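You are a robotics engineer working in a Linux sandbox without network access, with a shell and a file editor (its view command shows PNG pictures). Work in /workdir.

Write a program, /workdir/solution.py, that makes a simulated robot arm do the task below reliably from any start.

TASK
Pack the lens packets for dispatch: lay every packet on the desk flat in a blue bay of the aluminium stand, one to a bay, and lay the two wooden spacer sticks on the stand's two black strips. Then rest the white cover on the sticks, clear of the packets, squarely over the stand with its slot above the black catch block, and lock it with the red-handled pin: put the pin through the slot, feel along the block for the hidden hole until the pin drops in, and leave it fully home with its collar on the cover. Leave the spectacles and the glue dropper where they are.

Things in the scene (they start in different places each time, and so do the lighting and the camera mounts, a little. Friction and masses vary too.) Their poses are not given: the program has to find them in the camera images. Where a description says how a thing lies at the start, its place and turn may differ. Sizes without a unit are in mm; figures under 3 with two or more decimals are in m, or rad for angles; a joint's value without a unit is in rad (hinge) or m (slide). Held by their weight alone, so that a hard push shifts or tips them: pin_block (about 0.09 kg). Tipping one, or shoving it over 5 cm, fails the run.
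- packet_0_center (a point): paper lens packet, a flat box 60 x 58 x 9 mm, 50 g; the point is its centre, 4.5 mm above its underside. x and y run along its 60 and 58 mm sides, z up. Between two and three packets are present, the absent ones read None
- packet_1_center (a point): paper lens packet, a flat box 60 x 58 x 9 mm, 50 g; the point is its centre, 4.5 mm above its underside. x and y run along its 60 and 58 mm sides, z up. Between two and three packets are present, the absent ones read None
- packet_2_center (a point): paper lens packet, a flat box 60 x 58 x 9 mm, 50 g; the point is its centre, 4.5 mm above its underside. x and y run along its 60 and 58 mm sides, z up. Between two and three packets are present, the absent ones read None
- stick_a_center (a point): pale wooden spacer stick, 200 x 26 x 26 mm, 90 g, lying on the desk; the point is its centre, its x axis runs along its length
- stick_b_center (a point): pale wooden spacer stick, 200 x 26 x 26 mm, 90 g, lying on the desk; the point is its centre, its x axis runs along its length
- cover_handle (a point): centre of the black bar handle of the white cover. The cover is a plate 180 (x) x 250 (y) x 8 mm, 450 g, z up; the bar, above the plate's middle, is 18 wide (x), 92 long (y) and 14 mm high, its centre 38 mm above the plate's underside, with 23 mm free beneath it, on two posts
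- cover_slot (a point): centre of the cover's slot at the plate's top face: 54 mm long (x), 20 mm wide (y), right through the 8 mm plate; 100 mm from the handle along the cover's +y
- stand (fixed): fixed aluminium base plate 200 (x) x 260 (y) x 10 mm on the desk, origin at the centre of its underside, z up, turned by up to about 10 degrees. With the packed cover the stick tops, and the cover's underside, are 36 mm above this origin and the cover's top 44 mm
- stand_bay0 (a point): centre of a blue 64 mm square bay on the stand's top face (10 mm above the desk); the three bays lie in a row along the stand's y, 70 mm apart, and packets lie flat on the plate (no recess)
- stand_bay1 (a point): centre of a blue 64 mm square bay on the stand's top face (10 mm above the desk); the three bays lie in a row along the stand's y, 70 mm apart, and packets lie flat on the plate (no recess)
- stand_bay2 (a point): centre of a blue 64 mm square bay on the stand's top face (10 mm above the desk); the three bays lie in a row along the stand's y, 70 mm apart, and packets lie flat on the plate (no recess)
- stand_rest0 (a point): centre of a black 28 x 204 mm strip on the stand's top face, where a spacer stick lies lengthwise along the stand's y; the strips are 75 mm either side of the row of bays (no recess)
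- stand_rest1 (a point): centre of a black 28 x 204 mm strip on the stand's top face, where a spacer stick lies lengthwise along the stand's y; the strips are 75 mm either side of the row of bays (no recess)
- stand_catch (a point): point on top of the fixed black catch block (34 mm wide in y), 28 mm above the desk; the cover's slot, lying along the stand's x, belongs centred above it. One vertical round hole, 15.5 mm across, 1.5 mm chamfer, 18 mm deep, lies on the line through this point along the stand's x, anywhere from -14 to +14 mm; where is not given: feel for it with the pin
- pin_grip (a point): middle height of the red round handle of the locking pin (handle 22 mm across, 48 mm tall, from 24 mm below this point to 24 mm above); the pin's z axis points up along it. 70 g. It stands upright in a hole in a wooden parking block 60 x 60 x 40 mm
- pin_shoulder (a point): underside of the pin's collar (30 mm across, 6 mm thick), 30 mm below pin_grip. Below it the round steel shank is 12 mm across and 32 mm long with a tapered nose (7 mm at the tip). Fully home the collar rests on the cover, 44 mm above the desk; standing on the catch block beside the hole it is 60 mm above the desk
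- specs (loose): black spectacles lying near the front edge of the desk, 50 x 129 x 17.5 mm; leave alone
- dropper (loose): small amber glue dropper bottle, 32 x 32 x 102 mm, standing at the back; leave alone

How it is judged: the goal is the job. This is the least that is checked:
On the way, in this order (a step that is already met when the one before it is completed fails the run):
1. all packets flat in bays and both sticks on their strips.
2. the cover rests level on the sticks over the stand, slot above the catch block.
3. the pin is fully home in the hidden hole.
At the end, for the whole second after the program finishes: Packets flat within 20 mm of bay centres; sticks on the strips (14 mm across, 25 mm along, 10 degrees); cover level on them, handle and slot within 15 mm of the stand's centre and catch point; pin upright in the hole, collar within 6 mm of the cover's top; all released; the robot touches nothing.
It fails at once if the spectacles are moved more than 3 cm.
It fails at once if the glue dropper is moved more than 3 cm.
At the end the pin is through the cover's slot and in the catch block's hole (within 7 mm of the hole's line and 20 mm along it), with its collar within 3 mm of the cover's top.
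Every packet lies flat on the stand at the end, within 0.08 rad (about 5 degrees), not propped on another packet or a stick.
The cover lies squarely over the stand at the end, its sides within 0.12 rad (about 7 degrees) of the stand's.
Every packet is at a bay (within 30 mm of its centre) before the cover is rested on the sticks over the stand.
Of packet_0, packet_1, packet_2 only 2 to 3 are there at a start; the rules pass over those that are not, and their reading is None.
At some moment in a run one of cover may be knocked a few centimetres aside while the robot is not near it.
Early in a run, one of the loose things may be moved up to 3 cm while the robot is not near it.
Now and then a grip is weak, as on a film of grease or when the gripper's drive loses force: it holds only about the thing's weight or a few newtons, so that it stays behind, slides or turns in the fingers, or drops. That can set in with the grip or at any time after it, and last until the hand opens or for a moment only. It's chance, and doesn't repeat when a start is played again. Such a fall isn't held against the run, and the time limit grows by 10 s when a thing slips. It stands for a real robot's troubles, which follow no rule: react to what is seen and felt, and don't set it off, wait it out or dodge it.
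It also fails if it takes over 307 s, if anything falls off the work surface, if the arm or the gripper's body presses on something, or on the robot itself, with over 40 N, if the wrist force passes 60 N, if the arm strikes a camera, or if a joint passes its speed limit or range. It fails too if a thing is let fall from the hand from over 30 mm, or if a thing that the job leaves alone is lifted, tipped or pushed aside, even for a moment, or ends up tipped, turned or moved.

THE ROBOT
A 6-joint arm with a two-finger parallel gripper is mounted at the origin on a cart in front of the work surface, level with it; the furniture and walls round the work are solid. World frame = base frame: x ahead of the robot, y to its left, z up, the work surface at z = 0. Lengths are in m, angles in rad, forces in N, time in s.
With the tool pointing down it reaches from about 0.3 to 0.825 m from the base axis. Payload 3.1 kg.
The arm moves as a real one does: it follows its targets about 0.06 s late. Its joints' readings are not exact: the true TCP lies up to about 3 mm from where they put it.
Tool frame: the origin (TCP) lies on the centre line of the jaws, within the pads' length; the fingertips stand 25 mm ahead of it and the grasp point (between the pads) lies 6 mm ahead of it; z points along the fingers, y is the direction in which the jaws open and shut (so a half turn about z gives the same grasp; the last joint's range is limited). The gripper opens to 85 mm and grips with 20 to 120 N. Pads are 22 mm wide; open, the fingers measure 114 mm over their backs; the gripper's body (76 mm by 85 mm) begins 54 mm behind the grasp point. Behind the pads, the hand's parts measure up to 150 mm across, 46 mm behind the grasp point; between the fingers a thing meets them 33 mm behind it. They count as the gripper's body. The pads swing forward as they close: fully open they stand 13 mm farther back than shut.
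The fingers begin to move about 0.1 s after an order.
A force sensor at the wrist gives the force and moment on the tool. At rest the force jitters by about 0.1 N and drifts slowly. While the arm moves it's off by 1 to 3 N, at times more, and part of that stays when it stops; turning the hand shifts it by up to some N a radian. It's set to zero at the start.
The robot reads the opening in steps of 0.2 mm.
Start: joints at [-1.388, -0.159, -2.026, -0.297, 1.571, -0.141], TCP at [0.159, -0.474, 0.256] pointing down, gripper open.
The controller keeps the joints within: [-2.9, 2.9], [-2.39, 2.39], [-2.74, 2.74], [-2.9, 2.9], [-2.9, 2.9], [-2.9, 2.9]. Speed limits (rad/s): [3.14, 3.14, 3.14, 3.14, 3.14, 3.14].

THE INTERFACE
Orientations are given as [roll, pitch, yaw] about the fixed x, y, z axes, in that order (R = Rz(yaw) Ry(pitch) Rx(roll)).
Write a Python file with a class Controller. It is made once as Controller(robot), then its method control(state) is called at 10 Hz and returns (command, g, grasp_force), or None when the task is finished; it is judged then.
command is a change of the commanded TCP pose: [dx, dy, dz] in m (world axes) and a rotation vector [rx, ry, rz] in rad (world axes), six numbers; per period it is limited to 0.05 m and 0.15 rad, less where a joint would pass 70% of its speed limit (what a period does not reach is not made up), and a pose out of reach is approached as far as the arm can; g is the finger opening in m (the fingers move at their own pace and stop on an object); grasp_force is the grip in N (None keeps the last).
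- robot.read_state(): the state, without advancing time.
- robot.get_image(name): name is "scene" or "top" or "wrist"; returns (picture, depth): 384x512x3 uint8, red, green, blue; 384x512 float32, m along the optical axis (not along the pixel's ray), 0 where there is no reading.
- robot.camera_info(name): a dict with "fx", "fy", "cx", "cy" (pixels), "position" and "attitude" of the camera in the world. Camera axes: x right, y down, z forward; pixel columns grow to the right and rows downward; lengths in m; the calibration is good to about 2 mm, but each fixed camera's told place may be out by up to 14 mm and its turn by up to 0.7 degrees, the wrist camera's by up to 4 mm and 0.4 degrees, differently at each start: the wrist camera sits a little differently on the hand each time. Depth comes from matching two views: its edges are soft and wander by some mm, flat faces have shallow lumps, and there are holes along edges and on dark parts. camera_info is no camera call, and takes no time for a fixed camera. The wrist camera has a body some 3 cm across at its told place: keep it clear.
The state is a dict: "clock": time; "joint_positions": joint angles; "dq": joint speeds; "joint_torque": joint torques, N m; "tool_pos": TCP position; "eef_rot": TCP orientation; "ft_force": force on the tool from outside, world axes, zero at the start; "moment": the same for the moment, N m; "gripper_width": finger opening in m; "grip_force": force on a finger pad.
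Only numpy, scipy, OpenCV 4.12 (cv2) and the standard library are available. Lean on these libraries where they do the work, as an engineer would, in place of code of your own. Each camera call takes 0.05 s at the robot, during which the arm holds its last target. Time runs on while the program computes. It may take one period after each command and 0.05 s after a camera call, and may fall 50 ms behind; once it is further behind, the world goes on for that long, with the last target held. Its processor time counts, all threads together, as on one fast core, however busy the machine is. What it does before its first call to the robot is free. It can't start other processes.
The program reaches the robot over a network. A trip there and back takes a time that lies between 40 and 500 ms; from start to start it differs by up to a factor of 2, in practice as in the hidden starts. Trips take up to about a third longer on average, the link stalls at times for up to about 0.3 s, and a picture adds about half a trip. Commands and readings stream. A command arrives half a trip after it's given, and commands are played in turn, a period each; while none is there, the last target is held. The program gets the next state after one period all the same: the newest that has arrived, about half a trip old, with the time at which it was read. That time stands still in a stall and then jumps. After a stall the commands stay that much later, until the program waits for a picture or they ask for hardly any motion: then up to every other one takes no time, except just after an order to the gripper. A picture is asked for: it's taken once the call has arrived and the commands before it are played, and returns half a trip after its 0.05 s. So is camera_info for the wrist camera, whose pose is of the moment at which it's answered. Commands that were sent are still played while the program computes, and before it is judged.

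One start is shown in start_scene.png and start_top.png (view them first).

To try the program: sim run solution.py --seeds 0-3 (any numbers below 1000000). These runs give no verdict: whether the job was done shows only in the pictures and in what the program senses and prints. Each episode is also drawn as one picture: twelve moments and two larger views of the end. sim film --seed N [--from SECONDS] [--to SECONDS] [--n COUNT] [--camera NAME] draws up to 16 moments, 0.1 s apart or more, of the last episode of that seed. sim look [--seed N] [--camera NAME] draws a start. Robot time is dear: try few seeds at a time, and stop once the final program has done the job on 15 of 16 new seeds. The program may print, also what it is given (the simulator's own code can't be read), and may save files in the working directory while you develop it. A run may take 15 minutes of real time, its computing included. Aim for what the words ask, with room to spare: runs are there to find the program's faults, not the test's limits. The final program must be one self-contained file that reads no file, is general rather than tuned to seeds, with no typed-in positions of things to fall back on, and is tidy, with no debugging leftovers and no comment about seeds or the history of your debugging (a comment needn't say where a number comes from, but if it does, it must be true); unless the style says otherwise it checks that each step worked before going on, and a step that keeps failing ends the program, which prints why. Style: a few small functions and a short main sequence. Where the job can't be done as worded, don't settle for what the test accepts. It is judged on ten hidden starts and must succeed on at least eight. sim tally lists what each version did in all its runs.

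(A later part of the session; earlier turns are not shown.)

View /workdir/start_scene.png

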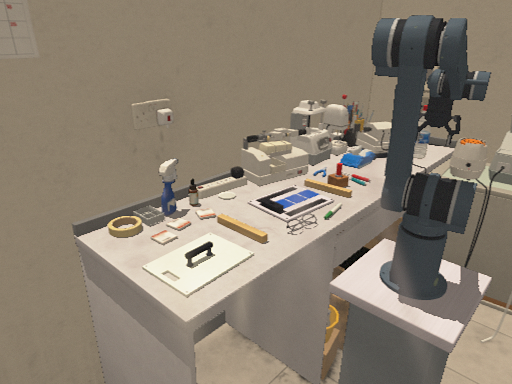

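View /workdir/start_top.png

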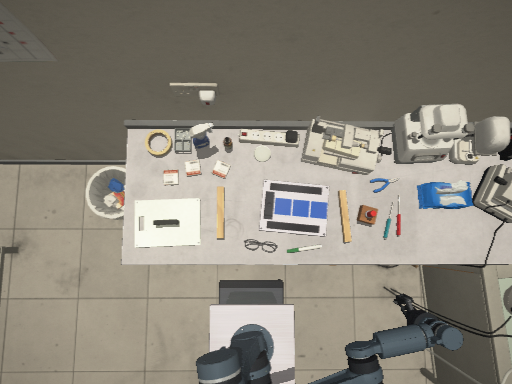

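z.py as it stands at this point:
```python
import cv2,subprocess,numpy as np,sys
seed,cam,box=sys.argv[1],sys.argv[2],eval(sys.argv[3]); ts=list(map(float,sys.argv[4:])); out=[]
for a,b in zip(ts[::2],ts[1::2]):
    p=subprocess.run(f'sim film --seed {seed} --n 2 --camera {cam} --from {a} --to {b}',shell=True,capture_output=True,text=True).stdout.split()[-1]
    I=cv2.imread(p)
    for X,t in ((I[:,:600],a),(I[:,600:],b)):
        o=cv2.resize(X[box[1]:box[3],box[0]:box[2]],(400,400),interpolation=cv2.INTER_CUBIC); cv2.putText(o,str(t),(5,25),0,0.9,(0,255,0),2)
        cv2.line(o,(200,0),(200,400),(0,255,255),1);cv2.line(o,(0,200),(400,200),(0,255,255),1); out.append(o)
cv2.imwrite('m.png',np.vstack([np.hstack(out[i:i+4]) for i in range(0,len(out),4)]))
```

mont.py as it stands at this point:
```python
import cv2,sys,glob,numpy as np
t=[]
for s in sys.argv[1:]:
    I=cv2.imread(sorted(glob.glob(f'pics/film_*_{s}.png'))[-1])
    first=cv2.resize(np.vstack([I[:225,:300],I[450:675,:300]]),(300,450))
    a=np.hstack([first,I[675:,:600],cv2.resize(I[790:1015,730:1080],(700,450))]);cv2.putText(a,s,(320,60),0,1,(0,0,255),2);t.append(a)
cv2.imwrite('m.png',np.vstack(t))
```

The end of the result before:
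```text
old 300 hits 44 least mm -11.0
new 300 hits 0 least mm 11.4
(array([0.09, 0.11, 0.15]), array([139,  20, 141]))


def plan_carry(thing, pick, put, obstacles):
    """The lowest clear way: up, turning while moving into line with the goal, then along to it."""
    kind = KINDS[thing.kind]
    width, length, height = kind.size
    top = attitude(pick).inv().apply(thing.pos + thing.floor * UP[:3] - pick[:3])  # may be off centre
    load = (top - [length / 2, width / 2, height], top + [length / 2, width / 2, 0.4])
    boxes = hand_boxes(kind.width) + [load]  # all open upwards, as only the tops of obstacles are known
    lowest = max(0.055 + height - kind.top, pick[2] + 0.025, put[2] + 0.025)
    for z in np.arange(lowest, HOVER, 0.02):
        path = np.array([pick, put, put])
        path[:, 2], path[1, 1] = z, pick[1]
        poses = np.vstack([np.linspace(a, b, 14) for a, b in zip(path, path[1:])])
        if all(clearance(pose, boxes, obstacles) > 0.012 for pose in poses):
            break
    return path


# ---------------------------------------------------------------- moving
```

```bash
cd /workdir; md5sum solution.py; sim run solution.py --seeds 408; sim tally | tail -1; python3 z.py 408 scene "(300,110,500,310)" 0 84 86 87 88 89 90 92
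```

View /workdir/m.png

```text
a78f99797ede5d0f77f47489949b7675  solution.py
seed 408: ran (187.43 s, 1.51 s of it while the program computed)
  peaks (forces smoothed over 0.04 s; joint_speed as a share of its limit): {'wrist_N': 26.04, 'joint_speed': 0.5}
  printed:
    lay_stick: the thing slipped out of the hand
    Packed and locked.
seed 408 drawn, picture: /workdir/pics/film_61_408.png
1 run
version 18, solution.py as it stands: 1 runs, on seeds 408; peak wrist force 26 N, highest fall 0 mm, largest shift of a thing to be left alone 3 mm
```

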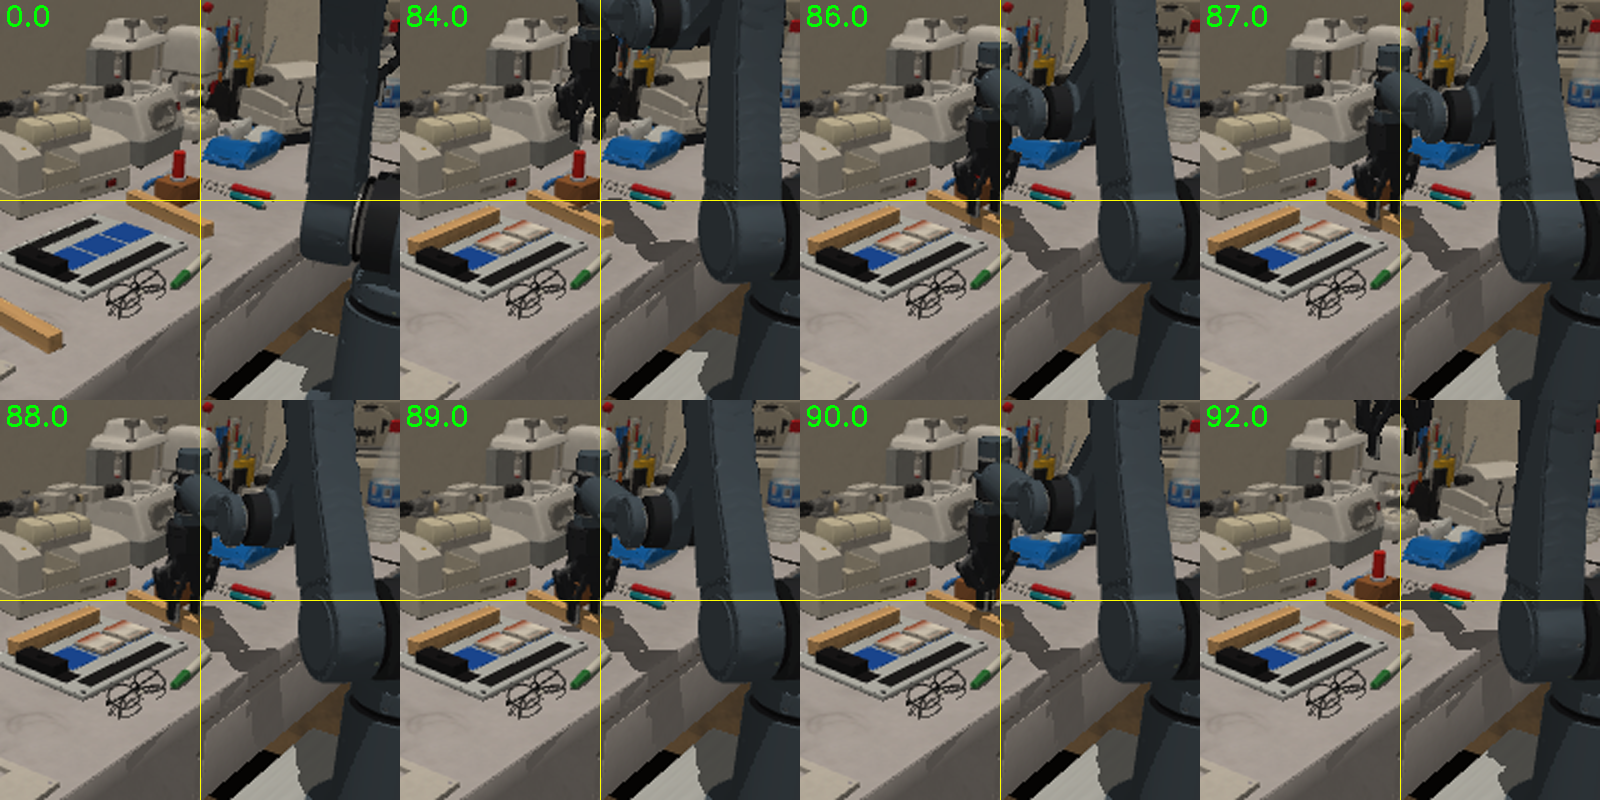

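```bash
cd /workdir; python3 z.py 408 scene "(300,110,500,310)" 108 109 110 111 112 113 114 115 116 117 118 119; cp m.png m1.png; sim run solution.py --seeds 500-503; sim tally | tail -1; python3 mont.py 500 501 502 503
```

View /workdir/m1.png

View /workdir/m.png

```text
seed 500: ran (160.92 s, 1.32 s of it while the program computed)
  peaks (forces smoothed over 0.04 s; joint_speed as a share of its limit): {'wrist_N': 30.21, 'joint_speed': 0.49}
  printed:
    Packed and locked.
seed 501: ran (179.31 s, 1.24 s of it while the program computed)
  peaks (forces smoothed over 0.04 s; joint_speed as a share of its limit): {'wrist_N': 22.26, 'joint_speed': 0.48}
  printed:
    Packed and locked.
seed 502: ran (170.56 s, 1.42 s of it while the program computed)
  peaks (forces smoothed over 0.04 s; joint_speed as a share of its limit): {'wrist_N': 24.31, 'joint_speed': 0.53}
  printed:
    Packed and locked.
seed 503: ran (240.25 s, 1.68 s of it while the program computed)
  peaks (forces smoothed over 0.04 s; joint_speed as a share of its limit): {'wrist_N': 24.57, 'joint_speed': 0.5}
  printed:
    rest_cover: the thing slipped out of the hand
    lock: the grip on the pin is weak
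    Packed and locked.
seed 500 drawn, picture: /workdir/pics/film_65_500.png
seed 501 drawn, picture: /workdir/pics/film_65_501.png
seed 502 drawn, picture: /workdir/pics/film_65_502.png
seed 503 drawn, picture: /workdir/pics/film_65_503.png
4 run
version 18, solution.py as it stands: 5 runs, on seeds 408,500-503; peak wrist force 30 N, highest fall 5 mm, largest shift of a thing to be left alone 4 mm
```

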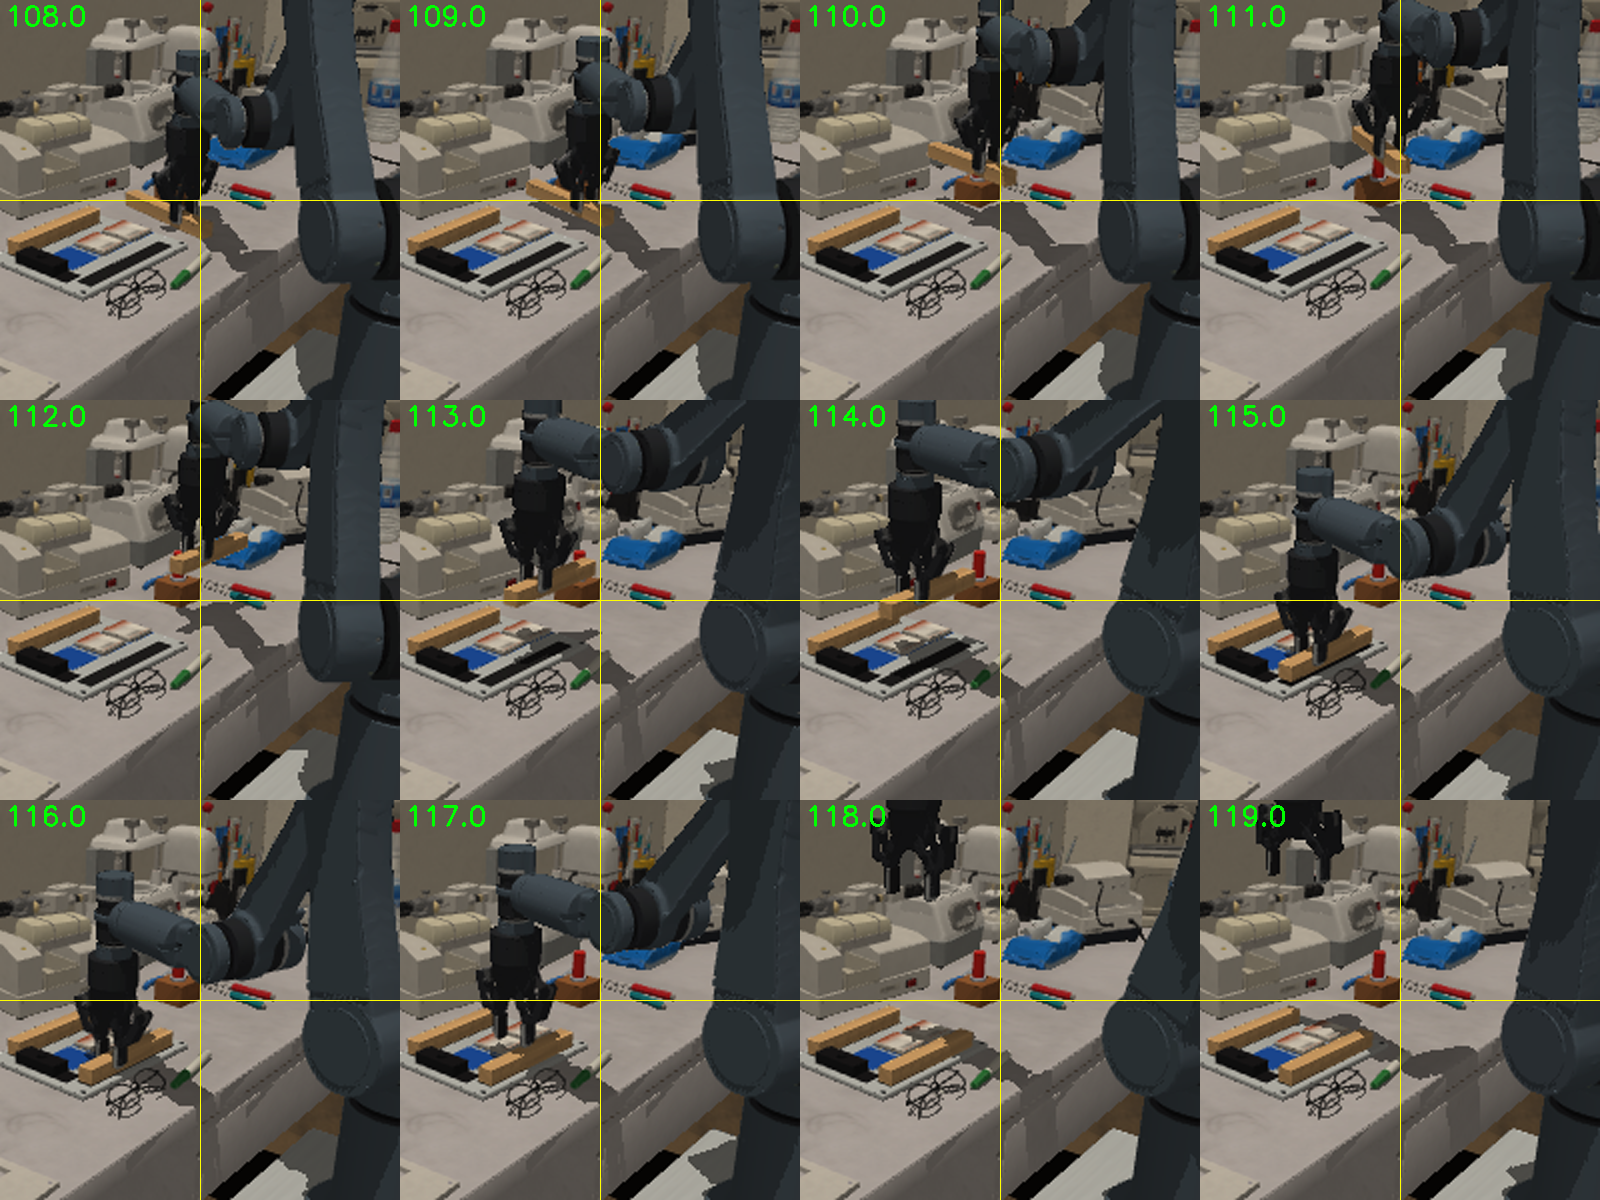

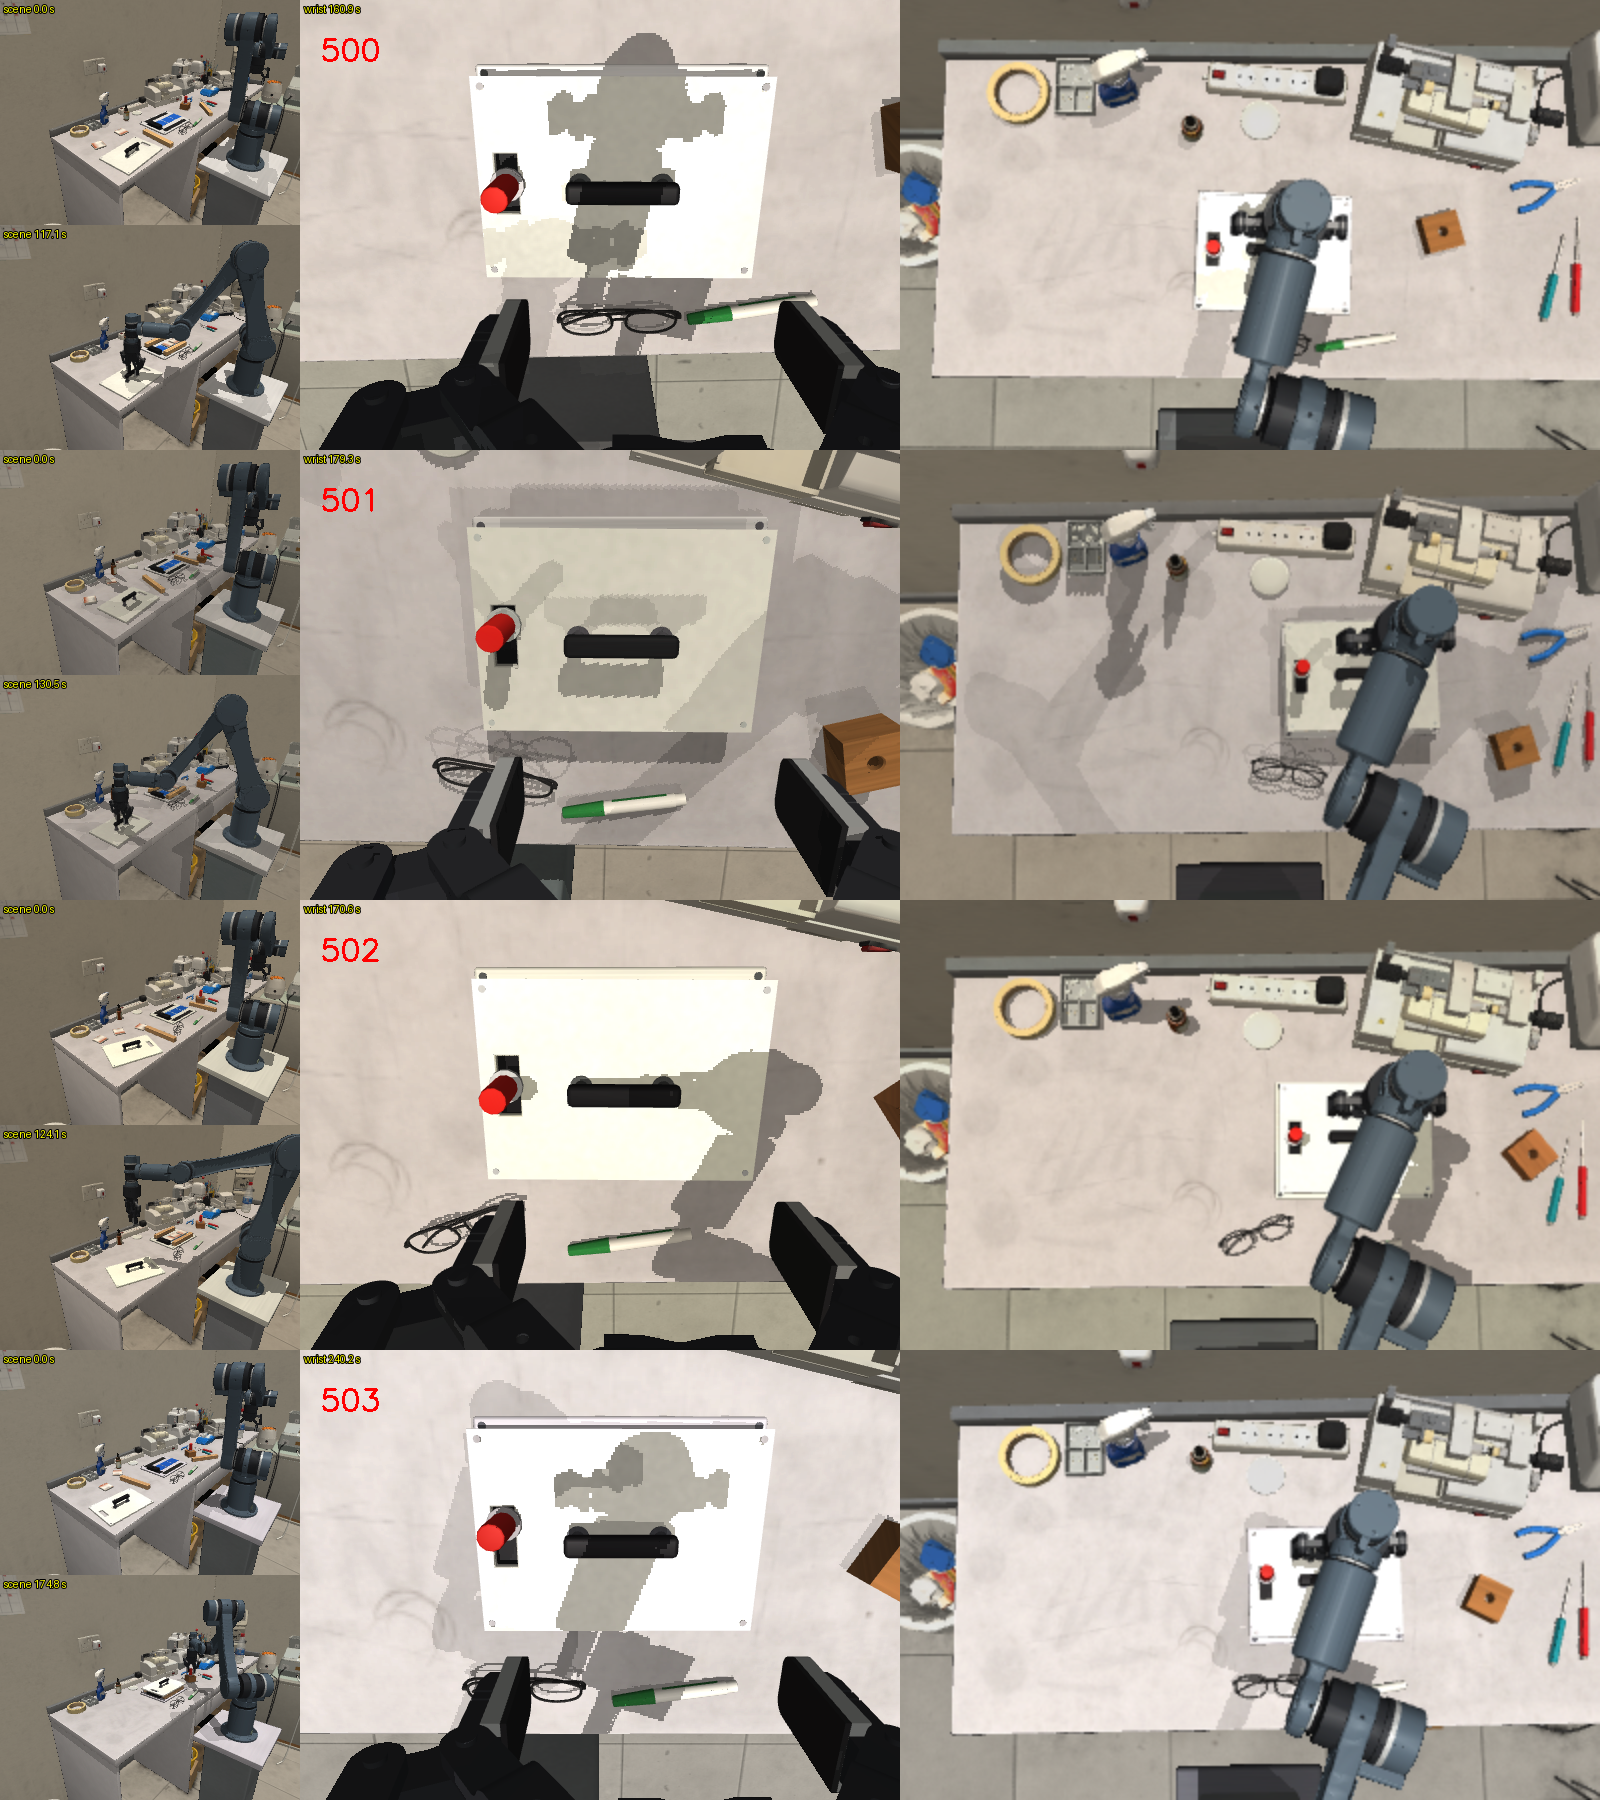

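```bash
cd /workdir; sim run solution.py --seeds 504-507; sim tally | tail -1; python3 mont.py 504 505 506 507
```

View /workdir/m.png

```text
seed 504: ran (181.97 s, 1.44 s of it while the program computed)
  peaks (forces smoothed over 0.04 s; joint_speed as a share of its limit): {'wrist_N': 24.99, 'joint_speed': 0.49}
  printed:
    Packed and locked.
seed 505: ran (150.83 s, 1.37 s of it while the program computed)
  peaks (forces smoothed over 0.04 s; joint_speed as a share of its limit): {'wrist_N': 22.09, 'joint_speed': 0.48}
  printed:
    Packed and locked.
seed 506: ran (226.64 s, 1.95 s of it while the program computed)
  peaks (forces smoothed over 0.04 s; joint_speed as a share of its limit): {'wrist_N': 18.69, 'joint_speed': 0.49}
  printed:
    lay_stick: the grip on the stick is weak
    lock: the grip on the pin is weak
    Packed and locked.
seed 507: ran (198.68 s, 1.11 s of it while the program computed)
  peaks (forces smoothed over 0.04 s; joint_speed as a share of its limit): {'wrist_N': 24.77, 'joint_speed': 0.46}
  printed:
    Packed and locked.
seed 504 drawn, picture: /workdir/pics/film_69_504.png
seed 505 drawn, picture: /workdir/pics/film_69_505.png
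seed 506 drawn, picture: /workdir/pics/film_69_506.png
seed 507 drawn, picture: /workdir/pics/film_69_507.png
4 run
version 18, solution.py as it stands: 9 runs, on seeds 408,500-507; peak wrist force 30 N, highest fall 5 mm, largest shift of a thing to be left alone 4 mm
```

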